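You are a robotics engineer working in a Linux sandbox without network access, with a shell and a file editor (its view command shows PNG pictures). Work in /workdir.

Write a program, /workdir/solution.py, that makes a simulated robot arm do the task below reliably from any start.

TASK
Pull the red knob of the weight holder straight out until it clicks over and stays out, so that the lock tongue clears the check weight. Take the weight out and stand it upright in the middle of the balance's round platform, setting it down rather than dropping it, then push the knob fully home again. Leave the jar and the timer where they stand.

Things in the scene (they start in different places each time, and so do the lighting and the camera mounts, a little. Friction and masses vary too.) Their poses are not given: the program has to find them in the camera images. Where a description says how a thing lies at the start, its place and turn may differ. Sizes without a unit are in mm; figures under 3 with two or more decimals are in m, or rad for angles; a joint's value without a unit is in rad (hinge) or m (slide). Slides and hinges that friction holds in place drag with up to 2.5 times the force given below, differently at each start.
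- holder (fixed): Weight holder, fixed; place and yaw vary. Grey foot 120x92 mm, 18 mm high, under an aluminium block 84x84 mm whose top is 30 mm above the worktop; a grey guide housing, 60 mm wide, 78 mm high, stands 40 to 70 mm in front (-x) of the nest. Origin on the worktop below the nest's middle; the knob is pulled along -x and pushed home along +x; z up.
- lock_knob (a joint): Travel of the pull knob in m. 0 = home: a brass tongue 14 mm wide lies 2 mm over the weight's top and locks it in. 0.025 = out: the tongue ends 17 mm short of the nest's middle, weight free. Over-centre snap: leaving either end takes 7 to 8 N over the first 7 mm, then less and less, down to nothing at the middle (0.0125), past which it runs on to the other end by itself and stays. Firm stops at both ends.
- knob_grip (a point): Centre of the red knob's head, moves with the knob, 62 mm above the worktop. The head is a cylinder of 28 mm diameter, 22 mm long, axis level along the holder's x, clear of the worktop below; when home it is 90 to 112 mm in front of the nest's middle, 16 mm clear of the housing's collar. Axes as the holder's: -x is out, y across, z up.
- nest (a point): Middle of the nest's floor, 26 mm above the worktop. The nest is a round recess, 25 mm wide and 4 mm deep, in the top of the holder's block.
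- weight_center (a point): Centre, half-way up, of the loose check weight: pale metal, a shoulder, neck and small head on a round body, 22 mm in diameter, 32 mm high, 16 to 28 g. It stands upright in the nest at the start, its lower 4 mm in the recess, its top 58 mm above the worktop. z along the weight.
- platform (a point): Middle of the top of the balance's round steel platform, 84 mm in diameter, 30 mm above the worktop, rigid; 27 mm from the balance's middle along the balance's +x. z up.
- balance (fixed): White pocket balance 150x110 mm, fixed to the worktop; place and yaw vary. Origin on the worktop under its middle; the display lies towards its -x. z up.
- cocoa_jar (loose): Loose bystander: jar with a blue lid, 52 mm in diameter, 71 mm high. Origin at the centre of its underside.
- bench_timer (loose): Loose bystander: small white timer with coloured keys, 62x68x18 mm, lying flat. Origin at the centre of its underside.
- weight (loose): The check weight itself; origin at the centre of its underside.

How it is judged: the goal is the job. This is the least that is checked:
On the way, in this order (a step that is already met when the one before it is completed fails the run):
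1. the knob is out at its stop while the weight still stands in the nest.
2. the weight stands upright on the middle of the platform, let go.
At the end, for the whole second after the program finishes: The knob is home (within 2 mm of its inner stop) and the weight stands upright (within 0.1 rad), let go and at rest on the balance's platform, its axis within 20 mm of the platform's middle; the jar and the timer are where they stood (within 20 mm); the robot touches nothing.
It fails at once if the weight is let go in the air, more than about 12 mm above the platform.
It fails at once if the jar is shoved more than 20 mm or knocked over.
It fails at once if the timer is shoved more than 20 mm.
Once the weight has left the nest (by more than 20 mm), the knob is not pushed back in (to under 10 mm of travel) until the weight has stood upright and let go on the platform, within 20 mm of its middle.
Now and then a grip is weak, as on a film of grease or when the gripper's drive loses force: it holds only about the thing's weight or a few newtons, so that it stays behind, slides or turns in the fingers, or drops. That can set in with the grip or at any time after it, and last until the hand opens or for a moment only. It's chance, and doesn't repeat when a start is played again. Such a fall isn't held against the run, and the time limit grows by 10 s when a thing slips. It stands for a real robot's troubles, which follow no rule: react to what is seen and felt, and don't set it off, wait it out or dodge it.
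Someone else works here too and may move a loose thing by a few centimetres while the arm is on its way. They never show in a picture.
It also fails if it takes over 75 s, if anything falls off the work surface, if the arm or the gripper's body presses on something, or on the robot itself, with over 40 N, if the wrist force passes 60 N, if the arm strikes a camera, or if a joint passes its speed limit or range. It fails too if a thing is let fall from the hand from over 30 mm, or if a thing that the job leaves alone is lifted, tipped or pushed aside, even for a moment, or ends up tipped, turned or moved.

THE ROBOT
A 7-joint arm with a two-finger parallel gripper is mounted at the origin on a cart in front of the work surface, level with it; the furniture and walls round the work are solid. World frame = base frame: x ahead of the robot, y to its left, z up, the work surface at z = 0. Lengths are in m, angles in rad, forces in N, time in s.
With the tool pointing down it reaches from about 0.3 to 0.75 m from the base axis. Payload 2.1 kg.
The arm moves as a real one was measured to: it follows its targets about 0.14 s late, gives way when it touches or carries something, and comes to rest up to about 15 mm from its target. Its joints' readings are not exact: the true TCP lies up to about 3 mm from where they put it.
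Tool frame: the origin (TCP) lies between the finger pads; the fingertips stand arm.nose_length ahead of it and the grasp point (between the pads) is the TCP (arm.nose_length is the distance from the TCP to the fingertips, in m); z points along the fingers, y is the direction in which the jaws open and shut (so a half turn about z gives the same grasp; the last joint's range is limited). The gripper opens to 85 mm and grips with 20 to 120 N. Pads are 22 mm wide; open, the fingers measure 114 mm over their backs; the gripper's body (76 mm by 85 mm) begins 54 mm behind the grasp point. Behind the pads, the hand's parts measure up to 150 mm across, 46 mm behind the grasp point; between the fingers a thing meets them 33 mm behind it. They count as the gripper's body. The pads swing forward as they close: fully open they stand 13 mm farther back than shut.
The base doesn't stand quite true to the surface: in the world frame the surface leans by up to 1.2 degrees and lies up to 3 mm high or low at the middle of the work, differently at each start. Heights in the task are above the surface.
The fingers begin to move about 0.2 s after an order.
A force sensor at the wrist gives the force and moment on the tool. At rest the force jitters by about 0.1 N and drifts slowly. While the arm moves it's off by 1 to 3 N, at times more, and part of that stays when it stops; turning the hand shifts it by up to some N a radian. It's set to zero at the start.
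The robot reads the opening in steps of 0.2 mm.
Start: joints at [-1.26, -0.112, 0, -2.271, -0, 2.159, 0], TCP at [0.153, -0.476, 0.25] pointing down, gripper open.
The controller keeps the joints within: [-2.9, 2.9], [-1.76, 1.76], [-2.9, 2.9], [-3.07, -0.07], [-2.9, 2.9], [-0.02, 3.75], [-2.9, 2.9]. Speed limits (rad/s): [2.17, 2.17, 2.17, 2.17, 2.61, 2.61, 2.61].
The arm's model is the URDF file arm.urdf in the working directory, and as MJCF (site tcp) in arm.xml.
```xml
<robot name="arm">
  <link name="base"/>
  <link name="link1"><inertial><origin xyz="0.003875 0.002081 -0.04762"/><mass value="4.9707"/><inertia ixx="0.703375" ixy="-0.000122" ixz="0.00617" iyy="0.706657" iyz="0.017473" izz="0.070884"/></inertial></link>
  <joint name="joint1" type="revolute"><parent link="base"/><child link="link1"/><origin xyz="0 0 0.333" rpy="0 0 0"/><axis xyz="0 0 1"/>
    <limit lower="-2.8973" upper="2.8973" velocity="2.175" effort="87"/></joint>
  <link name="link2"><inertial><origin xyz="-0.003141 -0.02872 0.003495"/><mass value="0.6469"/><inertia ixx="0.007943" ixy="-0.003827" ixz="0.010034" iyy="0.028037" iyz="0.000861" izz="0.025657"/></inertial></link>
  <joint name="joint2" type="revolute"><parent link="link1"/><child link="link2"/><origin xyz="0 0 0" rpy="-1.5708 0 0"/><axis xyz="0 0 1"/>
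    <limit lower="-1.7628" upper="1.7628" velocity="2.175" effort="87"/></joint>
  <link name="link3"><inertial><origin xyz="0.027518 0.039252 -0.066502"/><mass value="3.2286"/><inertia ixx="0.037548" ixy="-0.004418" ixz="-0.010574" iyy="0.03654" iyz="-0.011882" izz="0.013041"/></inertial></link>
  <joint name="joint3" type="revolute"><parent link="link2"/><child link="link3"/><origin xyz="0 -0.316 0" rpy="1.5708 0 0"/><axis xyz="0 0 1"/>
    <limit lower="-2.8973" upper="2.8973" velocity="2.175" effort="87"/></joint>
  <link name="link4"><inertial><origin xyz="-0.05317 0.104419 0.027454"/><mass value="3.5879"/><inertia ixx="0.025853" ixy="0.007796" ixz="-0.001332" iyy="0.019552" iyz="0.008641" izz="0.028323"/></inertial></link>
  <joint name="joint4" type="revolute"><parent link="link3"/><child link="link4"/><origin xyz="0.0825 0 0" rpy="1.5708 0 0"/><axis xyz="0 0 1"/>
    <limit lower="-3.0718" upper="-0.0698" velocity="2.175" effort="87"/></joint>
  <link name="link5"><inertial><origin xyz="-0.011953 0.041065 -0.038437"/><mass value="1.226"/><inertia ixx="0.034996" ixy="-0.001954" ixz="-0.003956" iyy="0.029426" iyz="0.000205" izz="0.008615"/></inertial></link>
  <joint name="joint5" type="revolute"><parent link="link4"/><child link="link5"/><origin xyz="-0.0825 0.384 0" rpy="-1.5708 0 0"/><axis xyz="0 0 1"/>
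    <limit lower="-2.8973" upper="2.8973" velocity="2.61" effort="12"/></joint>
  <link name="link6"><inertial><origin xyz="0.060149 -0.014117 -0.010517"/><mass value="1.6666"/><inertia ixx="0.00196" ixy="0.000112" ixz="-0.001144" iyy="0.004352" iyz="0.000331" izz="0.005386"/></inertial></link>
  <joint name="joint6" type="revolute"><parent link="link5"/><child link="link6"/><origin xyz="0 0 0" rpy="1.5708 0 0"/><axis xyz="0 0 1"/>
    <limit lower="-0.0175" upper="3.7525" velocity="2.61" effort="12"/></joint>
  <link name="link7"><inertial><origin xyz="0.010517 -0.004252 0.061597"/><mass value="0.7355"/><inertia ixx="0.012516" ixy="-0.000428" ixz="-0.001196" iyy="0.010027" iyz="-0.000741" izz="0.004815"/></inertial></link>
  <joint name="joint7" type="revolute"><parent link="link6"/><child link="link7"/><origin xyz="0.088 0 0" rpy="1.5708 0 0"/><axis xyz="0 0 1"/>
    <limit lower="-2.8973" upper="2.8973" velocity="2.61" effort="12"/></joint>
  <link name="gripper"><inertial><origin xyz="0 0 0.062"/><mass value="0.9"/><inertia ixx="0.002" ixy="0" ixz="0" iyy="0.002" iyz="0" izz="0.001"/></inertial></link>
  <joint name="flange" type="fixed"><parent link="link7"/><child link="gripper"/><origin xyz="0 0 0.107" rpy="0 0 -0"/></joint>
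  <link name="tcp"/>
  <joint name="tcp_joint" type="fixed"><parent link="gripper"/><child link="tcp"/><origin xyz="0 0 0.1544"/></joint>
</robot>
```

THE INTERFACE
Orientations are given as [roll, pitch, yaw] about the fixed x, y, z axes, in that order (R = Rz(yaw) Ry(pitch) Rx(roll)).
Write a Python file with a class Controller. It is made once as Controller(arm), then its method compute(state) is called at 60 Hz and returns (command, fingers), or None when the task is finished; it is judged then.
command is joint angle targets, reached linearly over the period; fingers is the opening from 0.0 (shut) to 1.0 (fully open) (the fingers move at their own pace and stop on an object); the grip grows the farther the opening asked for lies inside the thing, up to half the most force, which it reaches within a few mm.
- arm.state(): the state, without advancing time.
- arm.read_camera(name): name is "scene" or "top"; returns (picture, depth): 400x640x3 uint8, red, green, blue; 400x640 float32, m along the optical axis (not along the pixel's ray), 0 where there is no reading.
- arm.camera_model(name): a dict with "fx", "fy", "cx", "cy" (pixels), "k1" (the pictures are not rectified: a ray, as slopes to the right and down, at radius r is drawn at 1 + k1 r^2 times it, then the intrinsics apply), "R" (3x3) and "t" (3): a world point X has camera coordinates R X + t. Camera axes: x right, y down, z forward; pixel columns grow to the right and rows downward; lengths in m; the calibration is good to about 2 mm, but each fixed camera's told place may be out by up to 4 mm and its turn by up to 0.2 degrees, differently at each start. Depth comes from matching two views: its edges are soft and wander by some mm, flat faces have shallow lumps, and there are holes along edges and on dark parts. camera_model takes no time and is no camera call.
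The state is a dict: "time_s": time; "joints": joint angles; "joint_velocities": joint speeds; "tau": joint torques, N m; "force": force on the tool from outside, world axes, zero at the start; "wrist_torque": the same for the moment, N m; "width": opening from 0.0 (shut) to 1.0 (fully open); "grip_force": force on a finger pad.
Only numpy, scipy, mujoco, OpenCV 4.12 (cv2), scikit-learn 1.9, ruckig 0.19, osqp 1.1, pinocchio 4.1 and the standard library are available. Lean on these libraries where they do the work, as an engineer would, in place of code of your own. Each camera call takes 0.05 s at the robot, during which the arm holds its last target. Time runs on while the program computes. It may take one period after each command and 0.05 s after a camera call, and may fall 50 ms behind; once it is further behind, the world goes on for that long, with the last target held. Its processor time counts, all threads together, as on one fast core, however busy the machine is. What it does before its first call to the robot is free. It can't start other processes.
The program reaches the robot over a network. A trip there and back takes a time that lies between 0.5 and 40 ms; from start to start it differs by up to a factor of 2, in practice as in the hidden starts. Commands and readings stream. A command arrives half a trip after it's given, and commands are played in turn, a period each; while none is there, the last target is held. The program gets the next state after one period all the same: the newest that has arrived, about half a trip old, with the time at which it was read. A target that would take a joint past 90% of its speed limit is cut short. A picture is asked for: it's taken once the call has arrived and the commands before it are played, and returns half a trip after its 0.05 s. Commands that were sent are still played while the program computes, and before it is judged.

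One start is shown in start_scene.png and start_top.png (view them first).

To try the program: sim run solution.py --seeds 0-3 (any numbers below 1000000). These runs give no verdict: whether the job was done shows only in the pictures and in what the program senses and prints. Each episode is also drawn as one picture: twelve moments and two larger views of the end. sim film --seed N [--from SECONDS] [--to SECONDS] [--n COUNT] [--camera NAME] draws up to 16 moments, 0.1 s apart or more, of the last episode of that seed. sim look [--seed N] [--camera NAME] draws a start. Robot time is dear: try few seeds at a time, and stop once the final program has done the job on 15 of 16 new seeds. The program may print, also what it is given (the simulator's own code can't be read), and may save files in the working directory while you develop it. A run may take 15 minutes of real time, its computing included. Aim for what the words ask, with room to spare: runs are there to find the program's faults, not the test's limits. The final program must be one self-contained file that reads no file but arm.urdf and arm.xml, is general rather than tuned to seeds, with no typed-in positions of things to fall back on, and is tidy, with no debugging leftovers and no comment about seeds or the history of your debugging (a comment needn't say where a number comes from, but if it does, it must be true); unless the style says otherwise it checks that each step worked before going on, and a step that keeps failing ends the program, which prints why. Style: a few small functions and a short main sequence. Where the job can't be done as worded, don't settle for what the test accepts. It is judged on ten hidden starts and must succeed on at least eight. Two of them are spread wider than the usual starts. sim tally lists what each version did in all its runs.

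View /workdir/start_scene.png

View /workdir/start_top.png

```bash
cd /workdir; ls -la; cat arm.xml; sim --help; sim run --help; sim look --help; sim film --help; nproc
```

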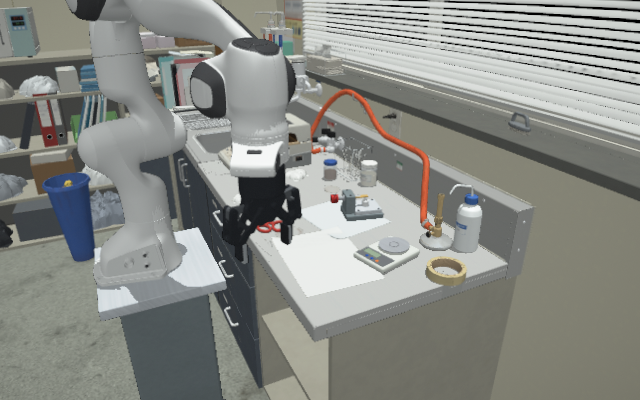

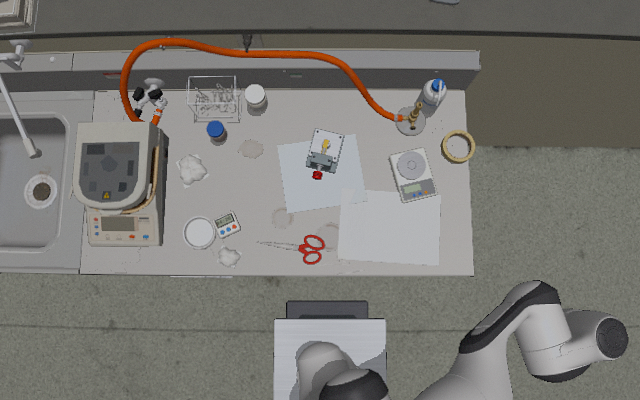

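```text
total 736
drwxr-xr-x  3 agent agent   4096 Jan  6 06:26 .
drwxr-xr-x 23 root  root    4096 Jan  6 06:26 ..
-rw-r--r--  1 agent agent   3563 Jan  1  1970 arm.urdf
-rw-r--r--  1 agent agent   2528 Jan  1  1970 arm.xml
drwxr-xr-x  2 agent agent   4096 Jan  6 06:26 pics
-rw-r--r--  1 agent agent 327251 Jan  1  1970 start_scene.png
-rw-r--r--  1 agent agent 405445 Jan  1  1970 start_top.png
<mujoco model="arm">
  <compiler angle="radian" eulerseq="XYZ"/>
  <worldbody>
    <body name="link1" pos="0 0 0.333" euler="0 0 0">
      <joint name="joint1" axis="0 0 1" range="-2.8973 2.8973" armature="0.258"/>
      <inertial pos="0.003875 0.002081 -0.04762" mass="4.9707" fullinertia="0.703375 0.706657 0.070884 -0.000122 0.00617 0.017473"/>
      <body name="link2" pos="0 0 0" euler="-1.5708 0 0">
        <joint name="joint2" axis="0 0 1" range="-1.7628 1.7628" armature="0.307"/>
        <inertial pos="-0.003141 -0.02872 0.003495" mass="0.6469" fullinertia="0.007943 0.028037 0.025657 -0.003827 0.010034 0.000861"/>
        <body name="link3" pos="0 -0.316 0" euler="1.5708 0 0">
          <joint name="joint3" axis="0 0 1" range="-2.8973 2.8973" armature="0.185"/>
          <inertial pos="0.027518 0.039252 -0.066502" mass="3.2286" fullinertia="0.037548 0.03654 0.013041 -0.004418 -0.010574 -0.011882"/>
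          <body name="link4" pos="0.0825 0 0" euler="1.5708 0 0">
            <joint name="joint4" axis="0 0 1" range="-3.0718 -0.0698" armature="0.19"/>
            <inertial pos="-0.05317 0.104419 0.027454" mass="3.5879" fullinertia="0.025853 0.019552 0.028323 0.007796 -0.001332 0.008641"/>
            <body name="link5" pos="-0.0825 0.384 0" euler="-1.5708 0 0">
              <joint name="joint5" axis="0 0 1" range="-2.8973 2.8973" armature="0.03"/>
              <inertial pos="-0.011953 0.041065 -0.038437" mass="1.226" fullinertia="0.034996 0.029426 0.008615 -0.001954 -0.003956 0.000205"/>
              <body name="link6" pos="0 0 0" euler="1.5708 0 0">
                <joint name="joint6" axis="0 0 1" range="-0.0175 3.7525" armature="0.056"/>
                <inertial pos="0.060149 -0.014117 -0.010517" mass="1.6666" fullinertia="0.00196 0.004352 0.005386 0.000112 -0.001144 0.000331"/>
                <body name="link7" pos="0.088 0 0" euler="1.5708 0 0">
                  <joint name="joint7" axis="0 0 1" range="-2.8973 2.8973" armature="0.037"/>
                  <inertial pos="0.010517 -0.004252 0.061597" mass="0.7355" fullinertia="0.012516 0.010027 0.004815 -0.000428 -0.001196 -0.000741"/>
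                  <body name="gripper" pos="0 0 0.107" euler="0 0 -0">
                    <inertial pos="0 0 0.062" mass="0.9" diaginertia="0.002 0.002 0.001"/>
                    <site name="tcp" pos="0 0 0.1544"/>
                  </body>
                </body>
              </body>
            </body>
          </body>
        </body>
      </body>
    </body>
  </worldbody>
</mujoco>usage: sim [-h] {run,look,film,tally} ...

positional arguments:
  {run,look,film,tally}

options:
  -h, --help            show this help message and exit
usage: sim run [-h] [--seeds SEEDS] [--film] program

positional arguments:
  program

options:
  -h, --help     show this help message and exit
  --seeds SEEDS
  --film
usage: sim look [-h] [--seed SEED] [--camera CAMERA]

options:
  -h, --help       show this help message and exit
  --seed SEED
  --camera CAMERA
usage: sim film [-h] [--seed SEED] [--from START] [--to STOP] [--n N]
                [--camera CAMERA]

options:
  -h, --help       show this help message and exit
  --seed SEED
  --from START
  --to STOP
  --n N
  --camera CAMERA
4
```

```bash
cd /workdir; mkdir -p data; cat > grab.py <<'E'
import numpy as np, pickle, time, os
class Controller:
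    def __init__(s, arm):
        s.arm=arm
        d={}
        for n in ('top','scene'):
            d[n]=[arm.read_camera(n) for _ in range(3)]
            d[n+'_m']=arm.camera_model(n)
        d['state']=arm.state()
        print(d['state'], arm.nose_length, d['top_m'], d['scene_m'], [a for a in dir(arm) if a[0]!='_'])
        k=len(os.listdir('data'))
        pickle.dump(d,open(f'data/g{k}.pkl','wb'))
    def compute(s,st): return None
E
for i in 0 1 2 3 4 5 6 7; do sim run grab.py --seeds $i | tail -n 22; done; ls data pics; sim tally
```

```text
seed 0: ran (1.64 s)
  peaks (forces smoothed over 0.04 s; joint_speed as a share of its limit): {'wrist_N': 0.04, 'joint_speed': 0.0}
  printed:
    {'time_s': 0.3417, 'joints': array([-1.25999678e+00, -1.10779064e-01,  3.73904412e-05, -2.27063061e+00,
            9.97099295e-07,  2.15911096e+00,  8.64506659e-06]), 'joint_velocities': array([ 0.0009436 , -0.00025468, -0.00129143,  0.00020019,  0.0002333 ,
            0.00020498, -0.00057641]), 'tau': array([ -0.08069373, -25.97493136,  -0.21356597,  22.60944452,
             0.58606252,   2.48492015,  -0.07487286]), 'force': array([-0.05129598, -0.02722135,  0.05912352]), 'wrist_torque': array([-0.00228136, -0.001259  , -0.00178948]), 'grip_force': 0.0, 'width': 1.0006908665105385} 0.019 {'fx': 489.4730094560205, 'fy': 489.4730094560205, 'cx': 321.23786281269037, 'cy': 193.36586915058928, 'k1': -0.08892166111935103, 'R': array([[ 0.00402122, -0.99995412, -0.0086942 ],
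           [-0.98531297, -0.00247783, -0.17074021],
           [ 0.17071083,  0.00925309, -0.98527772]]), 't': array([0.05110939, 0.524351  , 1.33031662])} {'fx': 463.85736047788487, 'fy': 463.85736047788487, 'cx': 323.9374402733345, 'cy': 199.80666282952188, 'k1': -0.06703507019808091, 'R': array([[ 0.90527452, -0.42350136, -0.03353579],
           [-0.19274078, -0.33908647, -0.92079931],
           [ 0.37858823,  0.84003986, -0.38859232]]), 't': array([-0.43622679,  0.16863682,  1.23061973])} ['MotionError', 'camera_model', 'nose_length', 'read_camera', 'state']
1 run
seed 1: ran (1.66 s)
  peaks (forces smoothed over 0.04 s; joint_speed as a share of its limit): {'wrist_N': 0.07, 'joint_speed': 0.0}
  printed:
    {'time_s': 0.3583, 'joints': array([-1.26000860e+00, -1.10765162e-01, -2.54063660e-07, -2.27061666e+00,
            2.00967552e-06,  2.15911517e+00,  2.08237635e-06]), 'joint_velocities': array([ 8.64696795e-04, -7.93058887e-04,  2.14898235e-03,  2.95136722e-04,
            7.49422552e-04,  8.92223687e-04,  5.86463614e-05]), 'tau': array([  0.42029692, -26.13841521,   0.35348185,  22.54702167,
             0.58562821,   2.49832096,  -0.0805734 ]), 'force': array([0.10313827, 0.06645827, 0.0727766 ]), 'wrist_torque': array([ 0.00273199,  0.00706735, -0.00031244]), 'grip_force': 0.0, 'width': 1.0006908665105385} 0.019 {'fx': 489.4730094560205, 'fy': 489.4730094560205, 'cx': 321.23786281269037, 'cy': 193.36586915058928, 'k1': -0.08892166111935103, 'R': array([[-0.01909176, -0.99979746,  0.00636669],
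           [-0.99121627,  0.01809364, -0.13100732],
           [ 0.13086559, -0.00881192, -0.99136096]]), 't': array([0.04286026, 0.49382955, 1.3454397 ])} {'fx': 463.85736047788487, 'fy': 463.85736047788487, 'cx': 323.9374402733345, 'cy': 199.80666282952188, 'k1': -0.06703507019808091, 'R': array([[ 0.90530665, -0.42442046, -0.01694549],
           [-0.18691541, -0.36223977, -0.91315113],
           [ 0.38142169,  0.82984916, -0.40726879]]), 't': array([-0.45957272,  0.17402138,  1.20968183])} ['MotionError', 'camera_model', 'nose_length', 'read_camera', 'state']
1 run
seed 2: ran (1.63 s)
  peaks (forces smoothed over 0.04 s; joint_speed as a share of its limit): {'wrist_N': 0.06, 'joint_speed': 0.0}
  printed:
    {'time_s': 0.3333, 'joints': array([-1.26000417e+00, -1.10778940e-01,  5.14589751e-05, -2.27063093e+00,
            3.60567896e-07,  2.15910717e+00,  7.56715783e-06]), 'joint_velocities': array([ 1.16879703e-03, -8.62672271e-05,  4.78730041e-04,  1.01512334e-03,
            1.17957922e-03, -1.20209772e-03,  1.26465299e-04]), 'tau': array([ -0.21748099, -25.93797316,  -0.34840597,  22.61074458,
             0.57740809,   2.49824172,  -0.06859759]), 'force': array([ 0.0811401 , -0.09085411, -0.0794348 ]), 'wrist_torque': array([-0.00044028, -0.00166924,  0.00156045]), 'grip_force': 0.0, 'width': 1.0006908665105385} 0.019 {'fx': 489.4730094560205, 'fy': 489.4730094560205, 'cx': 321.23786281269037, 'cy': 193.36586915058928, 'k1': -0.08892166111935103, 'R': array([[-0.0287164 , -0.99936601, -0.02104639],
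           [-0.98514137,  0.03186179, -0.16876405],
           [ 0.16932763,  0.01588737, -0.98543176]]), 't': array([0.05560504, 0.50568173, 1.35321564])} {'fx': 463.85736047788487, 'fy': 463.85736047788487, 'cx': 323.9374402733345, 'cy': 199.80666282952188, 'k1': -0.06703507019808091, 'R': array([[ 0.90869642, -0.41744855,  0.00274158],
           [-0.16147689, -0.3575417 , -0.91983104],
           [ 0.38496237,  0.83540448, -0.39230516]]), 't': array([-0.4471934 ,  0.14713328,  1.23407161])} ['MotionError', 'camera_model', 'nose_length', 'read_camera', 'state']
1 run
seed 3: ran (1.63 s)
  peaks (forces smoothed over 0.04 s; joint_speed as a share of its limit): {'wrist_N': 0.06, 'joint_speed': 0.0}
  printed:
    {'time_s': 0.3333, 'joints': array([-1.25998706e+00, -1.10765965e-01,  8.55139871e-05, -2.27061678e+00,
           -2.99819106e-06,  2.15911406e+00, -2.98261797e-06]), 'joint_velocities': array([-3.79228813e-04, -1.10354347e-03, -1.06474558e-03,  7.51686813e-04,
           -2.88317965e-05, -2.36930962e-04, -6.86128348e-04]), 'tau': array([ -0.54694595, -26.23920473,  -0.70423747,  22.49354439,
             0.56914088,   2.46659809,  -0.07555395]), 'force': array([-0.06972771,  0.05480571,  0.04836896]), 'wrist_torque': array([0.00084242, 0.00053511, 0.00414848]), 'grip_force': 0.0, 'width': 1.0006908665105385} 0.019 {'fx': 489.4730094560205, 'fy': 489.4730094560205, 'cx': 321.23786281269037, 'cy': 193.36586915058928, 'k1': -0.08892166111935103, 'R': array([[-0.01227511, -0.99985774, -0.01156821],
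           [-0.98469397,  0.01409888, -0.17372105],
           [ 0.17385943,  0.0092587 , -0.98472695]]), 't': array([0.04851978, 0.50354061, 1.3423541 ])} {'fx': 463.85736047788487, 'fy': 463.85736047788487, 'cx': 323.9374402733345, 'cy': 199.80666282952188, 'k1': -0.06703507019808091, 'R': array([[ 0.91552846, -0.40030761,  0.03951517],
           [-0.12179605, -0.36949044, -0.92121796],
           [ 0.38337104,  0.83858848, -0.3870349 ]]), 't': array([-0.44200689,  0.14462943,  1.22253333])} ['MotionError', 'camera_model', 'nose_length', 'read_camera', 'state']
1 run
seed 4: ran (1.64 s)
  peaks (forces smoothed over 0.04 s; joint_speed as a share of its limit): {'wrist_N': 0.06, 'joint_speed': 0.0}
  printed:
    {'time_s': 0.3417, 'joints': array([-1.25999710e+00, -1.10763789e-01,  4.48621992e-06, -2.27061959e+00,
           -4.61505483e-06,  2.15911631e+00, -3.68413608e-06]), 'joint_velocities': array([ 0.00010869, -0.00080674,  0.00191483, -0.00026033, -0.00127771,
            0.00300345, -0.00210635]), 'tau': array([  0.32200865, -26.21285466,   0.24318463,  22.52413332,
             0.57430427,   2.48311169,  -0.09094631]), 'force': array([ 0.09988288, -0.05317958,  0.0103576 ]), 'wrist_torque': array([-0.00058243, -0.00777455,  0.00228836]), 'grip_force': 0.0, 'width': 1.0006908665105385} 0.019 {'fx': 489.4730094560205, 'fy': 489.4730094560205, 'cx': 321.23786281269037, 'cy': 193.36586915058928, 'k1': -0.08892166111935103, 'R': array([[-0.03118933, -0.99948523,  0.00751732],
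           [-0.98644545,  0.02956848, -0.16140344],
           [ 0.16109808, -0.01244949, -0.98685988]]), 't': array([0.04677477, 0.52928861, 1.33022505])} {'fx': 463.85736047788487, 'fy': 463.85736047788487, 'cx': 323.9374402733345, 'cy': 199.80666282952188, 'k1': -0.06703507019808091, 'R': array([[ 0.90753095, -0.41995179, -0.00529857],
           [-0.18428895, -0.38685505, -0.90353791],
           [ 0.37739258,  0.82096508, -0.4284754 ]]), 't': array([-0.45400256,  0.16154654,  1.22190557])} ['MotionError', 'camera_model', 'nose_length', 'read_camera', 'state']
1 run
seed 5: ran (1.65 s)
  peaks (forces smoothed over 0.04 s; joint_speed as a share of its limit): {'wrist_N': 0.05, 'joint_speed': 0.0}
  printed:
    {'time_s': 0.35, 'joints': array([-1.25999949e+00, -1.10782917e-01,  4.42923239e-05, -2.27063110e+00,
           -8.01714130e-06,  2.15911183e+00, -2.87834691e-06]), 'joint_velocities': array([-0.00094004,  0.00013375, -0.0003418 , -0.00153849, -0.00129681,
           -0.00090394,  0.00047315]), 'tau': array([ -0.14361095, -25.81292921,  -0.26952778,  22.66959764,
             0.58723276,   2.52011731,  -0.06296425]), 'force': array([-0.03290768,  0.03141441,  0.00645473]), 'wrist_torque': array([-0.0030862 ,  0.00449855, -0.00335315]), 'grip_force': 0.0, 'width': 1.0006908665105385} 0.019 {'fx': 489.4730094560205, 'fy': 489.4730094560205, 'cx': 321.23786281269037, 'cy': 193.36586915058928, 'k1': -0.08892166111935103, 'R': array([[-0.01831046, -0.99969671, -0.01646837],
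           [-0.98399442,  0.02093807, -0.17696492],
           [ 0.17725607,  0.01296447, -0.98407937]]), 't': array([0.04714675, 0.51399856, 1.35072066])} {'fx': 463.85736047788487, 'fy': 463.85736047788487, 'cx': 323.9374402733345, 'cy': 199.80666282952188, 'k1': -0.06703507019808091, 'R': array([[ 0.9001597 , -0.43504168, -0.02124262],
           [-0.1798038 , -0.326732  , -0.92785602],
           [ 0.39671539,  0.8390381 , -0.37233313]]), 't': array([-0.4531014 ,  0.18866836,  1.19561474])} ['MotionError', 'camera_model', 'nose_length', 'read_camera', 'state']
1 run
seed 6: ran (1.64 s)
  peaks (forces smoothed over 0.04 s; joint_speed as a share of its limit): {'wrist_N': 0.04, 'joint_speed': 0.0}
  printed:
    {'time_s': 0.3417, 'joints': array([-1.25999723e+00, -1.10766267e-01,  2.80660559e-07, -2.27062201e+00,
            5.46824927e-07,  2.15911498e+00, -8.05359220e-08]), 'joint_velocities': array([-0.00061898, -0.00117647, -0.00099325, -0.00051902, -0.00016261,
           -0.00078224,  0.00044706]), 'tau': array([  0.33411263, -26.05294068,   0.23406178,  22.58635803,
             0.58677423,   2.4820937 ,  -0.0770047 ]), 'force': array([ 0.07451962, -0.00675022, -0.0269578 ]), 'wrist_torque': array([ 0.00110672, -0.0049883 , -0.00215798]), 'grip_force': 0.0, 'width': 1.0006908665105385} 0.019 {'fx': 489.4730094560205, 'fy': 489.4730094560205, 'cx': 321.23786281269037, 'cy': 193.36586915058928, 'k1': -0.08892166111935103, 'R': array([[ 0.02280103, -0.99972408, -0.00564513],
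           [-0.98865898, -0.02170956, -0.1486005 ],
           [ 0.14843694,  0.00896935, -0.9888812 ]]), 't': array([0.02041835, 0.50474249, 1.3669401 ])} {'fx': 463.85736047788487, 'fy': 463.85736047788487, 'cx': 323.9374402733345, 'cy': 199.80666282952188, 'k1': -0.06703507019808091, 'R': array([[ 0.90412949, -0.42598125, -0.0330127 ],
           [-0.20152408, -0.35704225, -0.91209039],
           [ 0.37674648,  0.83130067, -0.40865791]]), 't': array([-0.44884524,  0.19663914,  1.21433624])} ['MotionError', 'camera_model', 'nose_length', 'read_camera', 'state']
1 run
seed 7: ran (1.64 s)
  peaks (forces smoothed over 0.04 s; joint_speed as a share of its limit): {'wrist_N': 0.06, 'joint_speed': 0.0}
  printed:
    {'time_s': 0.3417, 'joints': array([-1.25999936e+00, -1.10776441e-01,  6.78962818e-05, -2.27063251e+00,
            4.24341752e-06,  2.15911134e+00, -4.97220462e-06]), 'joint_velocities': array([-0.00011139, -0.00132176,  0.00135385, -0.00138376, -0.00065647,
           -0.00015287, -0.0001082 ]), 'tau': array([ -0.37490843, -25.91387244,  -0.53093234,  22.63672818,
             0.5818239 ,   2.51017622,  -0.07107898]), 'force': array([0.03819709, 0.05976013, 0.03004159]), 'wrist_torque': array([ 0.00157005,  0.00164969, -0.00038094]), 'grip_force': 0.0, 'width': 1.0006908665105385} 0.019 {'fx': 489.4730094560205, 'fy': 489.4730094560205, 'cx': 321.23786281269037, 'cy': 193.36586915058928, 'k1': -0.08892166111935103, 'R': array([[-0.01661814, -0.99983082,  0.00788505],
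           [-0.98659348,  0.01511663, -0.1624955 ],
           [ 0.16234882, -0.01047971, -0.98667778]]), 't': array([0.02531757, 0.50162239, 1.32690172])} {'fx': 463.85736047788487, 'fy': 463.85736047788487, 'cx': 323.9374402733345, 'cy': 199.80666282952188, 'k1': -0.06703507019808091, 'R': array([[ 0.89640571, -0.44306593, -0.01222199],
           [-0.17219881, -0.3227172 , -0.9306993 ],
           [ 0.4084169 ,  0.83638878, -0.36558096]]), 't': array([-0.45440472,  0.17829149,  1.21422727])} ['MotionError', 'camera_model', 'nose_length', 'read_camera', 'state']
1 run
data:
g0.pkl
g1.pkl
g2.pkl
g3.pkl
g4.pkl
g5.pkl
g6.pkl
g7.pkl

pics:
version 1, grab.py: 8 runs, on seeds 0-7; peak wrist force 0 N, highest fall 0 mm, largest shift of a thing to be left alone 0 mm
The program as it stands hasn't run.
```

```bash
cd /workdir; cat > viz.py <<'E'
import pickle,numpy as np,cv2
T=[];S=[]
for k in range(8):
    d=pickle.load(open(f'data/g{k}.pkl','rb'))
    T.append(cv2.resize(d['top'][0][0][60:290,150:500,::-1],None,fx=2,fy=2,interpolation=cv2.INTER_CUBIC))
    S.append(cv2.resize(d['scene'][0][0][130:310,240:520,::-1],None,fx=2.5,fy=2.5,interpolation=cv2.INTER_CUBIC))
cv2.imwrite('a.png',np.vstack([np.hstack(T[i:i+2]) for i in range(0,8,2)]))
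cv2.imwrite('b.png',np.vstack([np.hstack(S[i:i+2]) for i in range(0,8,2)]))
E
python3 viz.py
```

View /workdir/a.png

View /workdir/b.png

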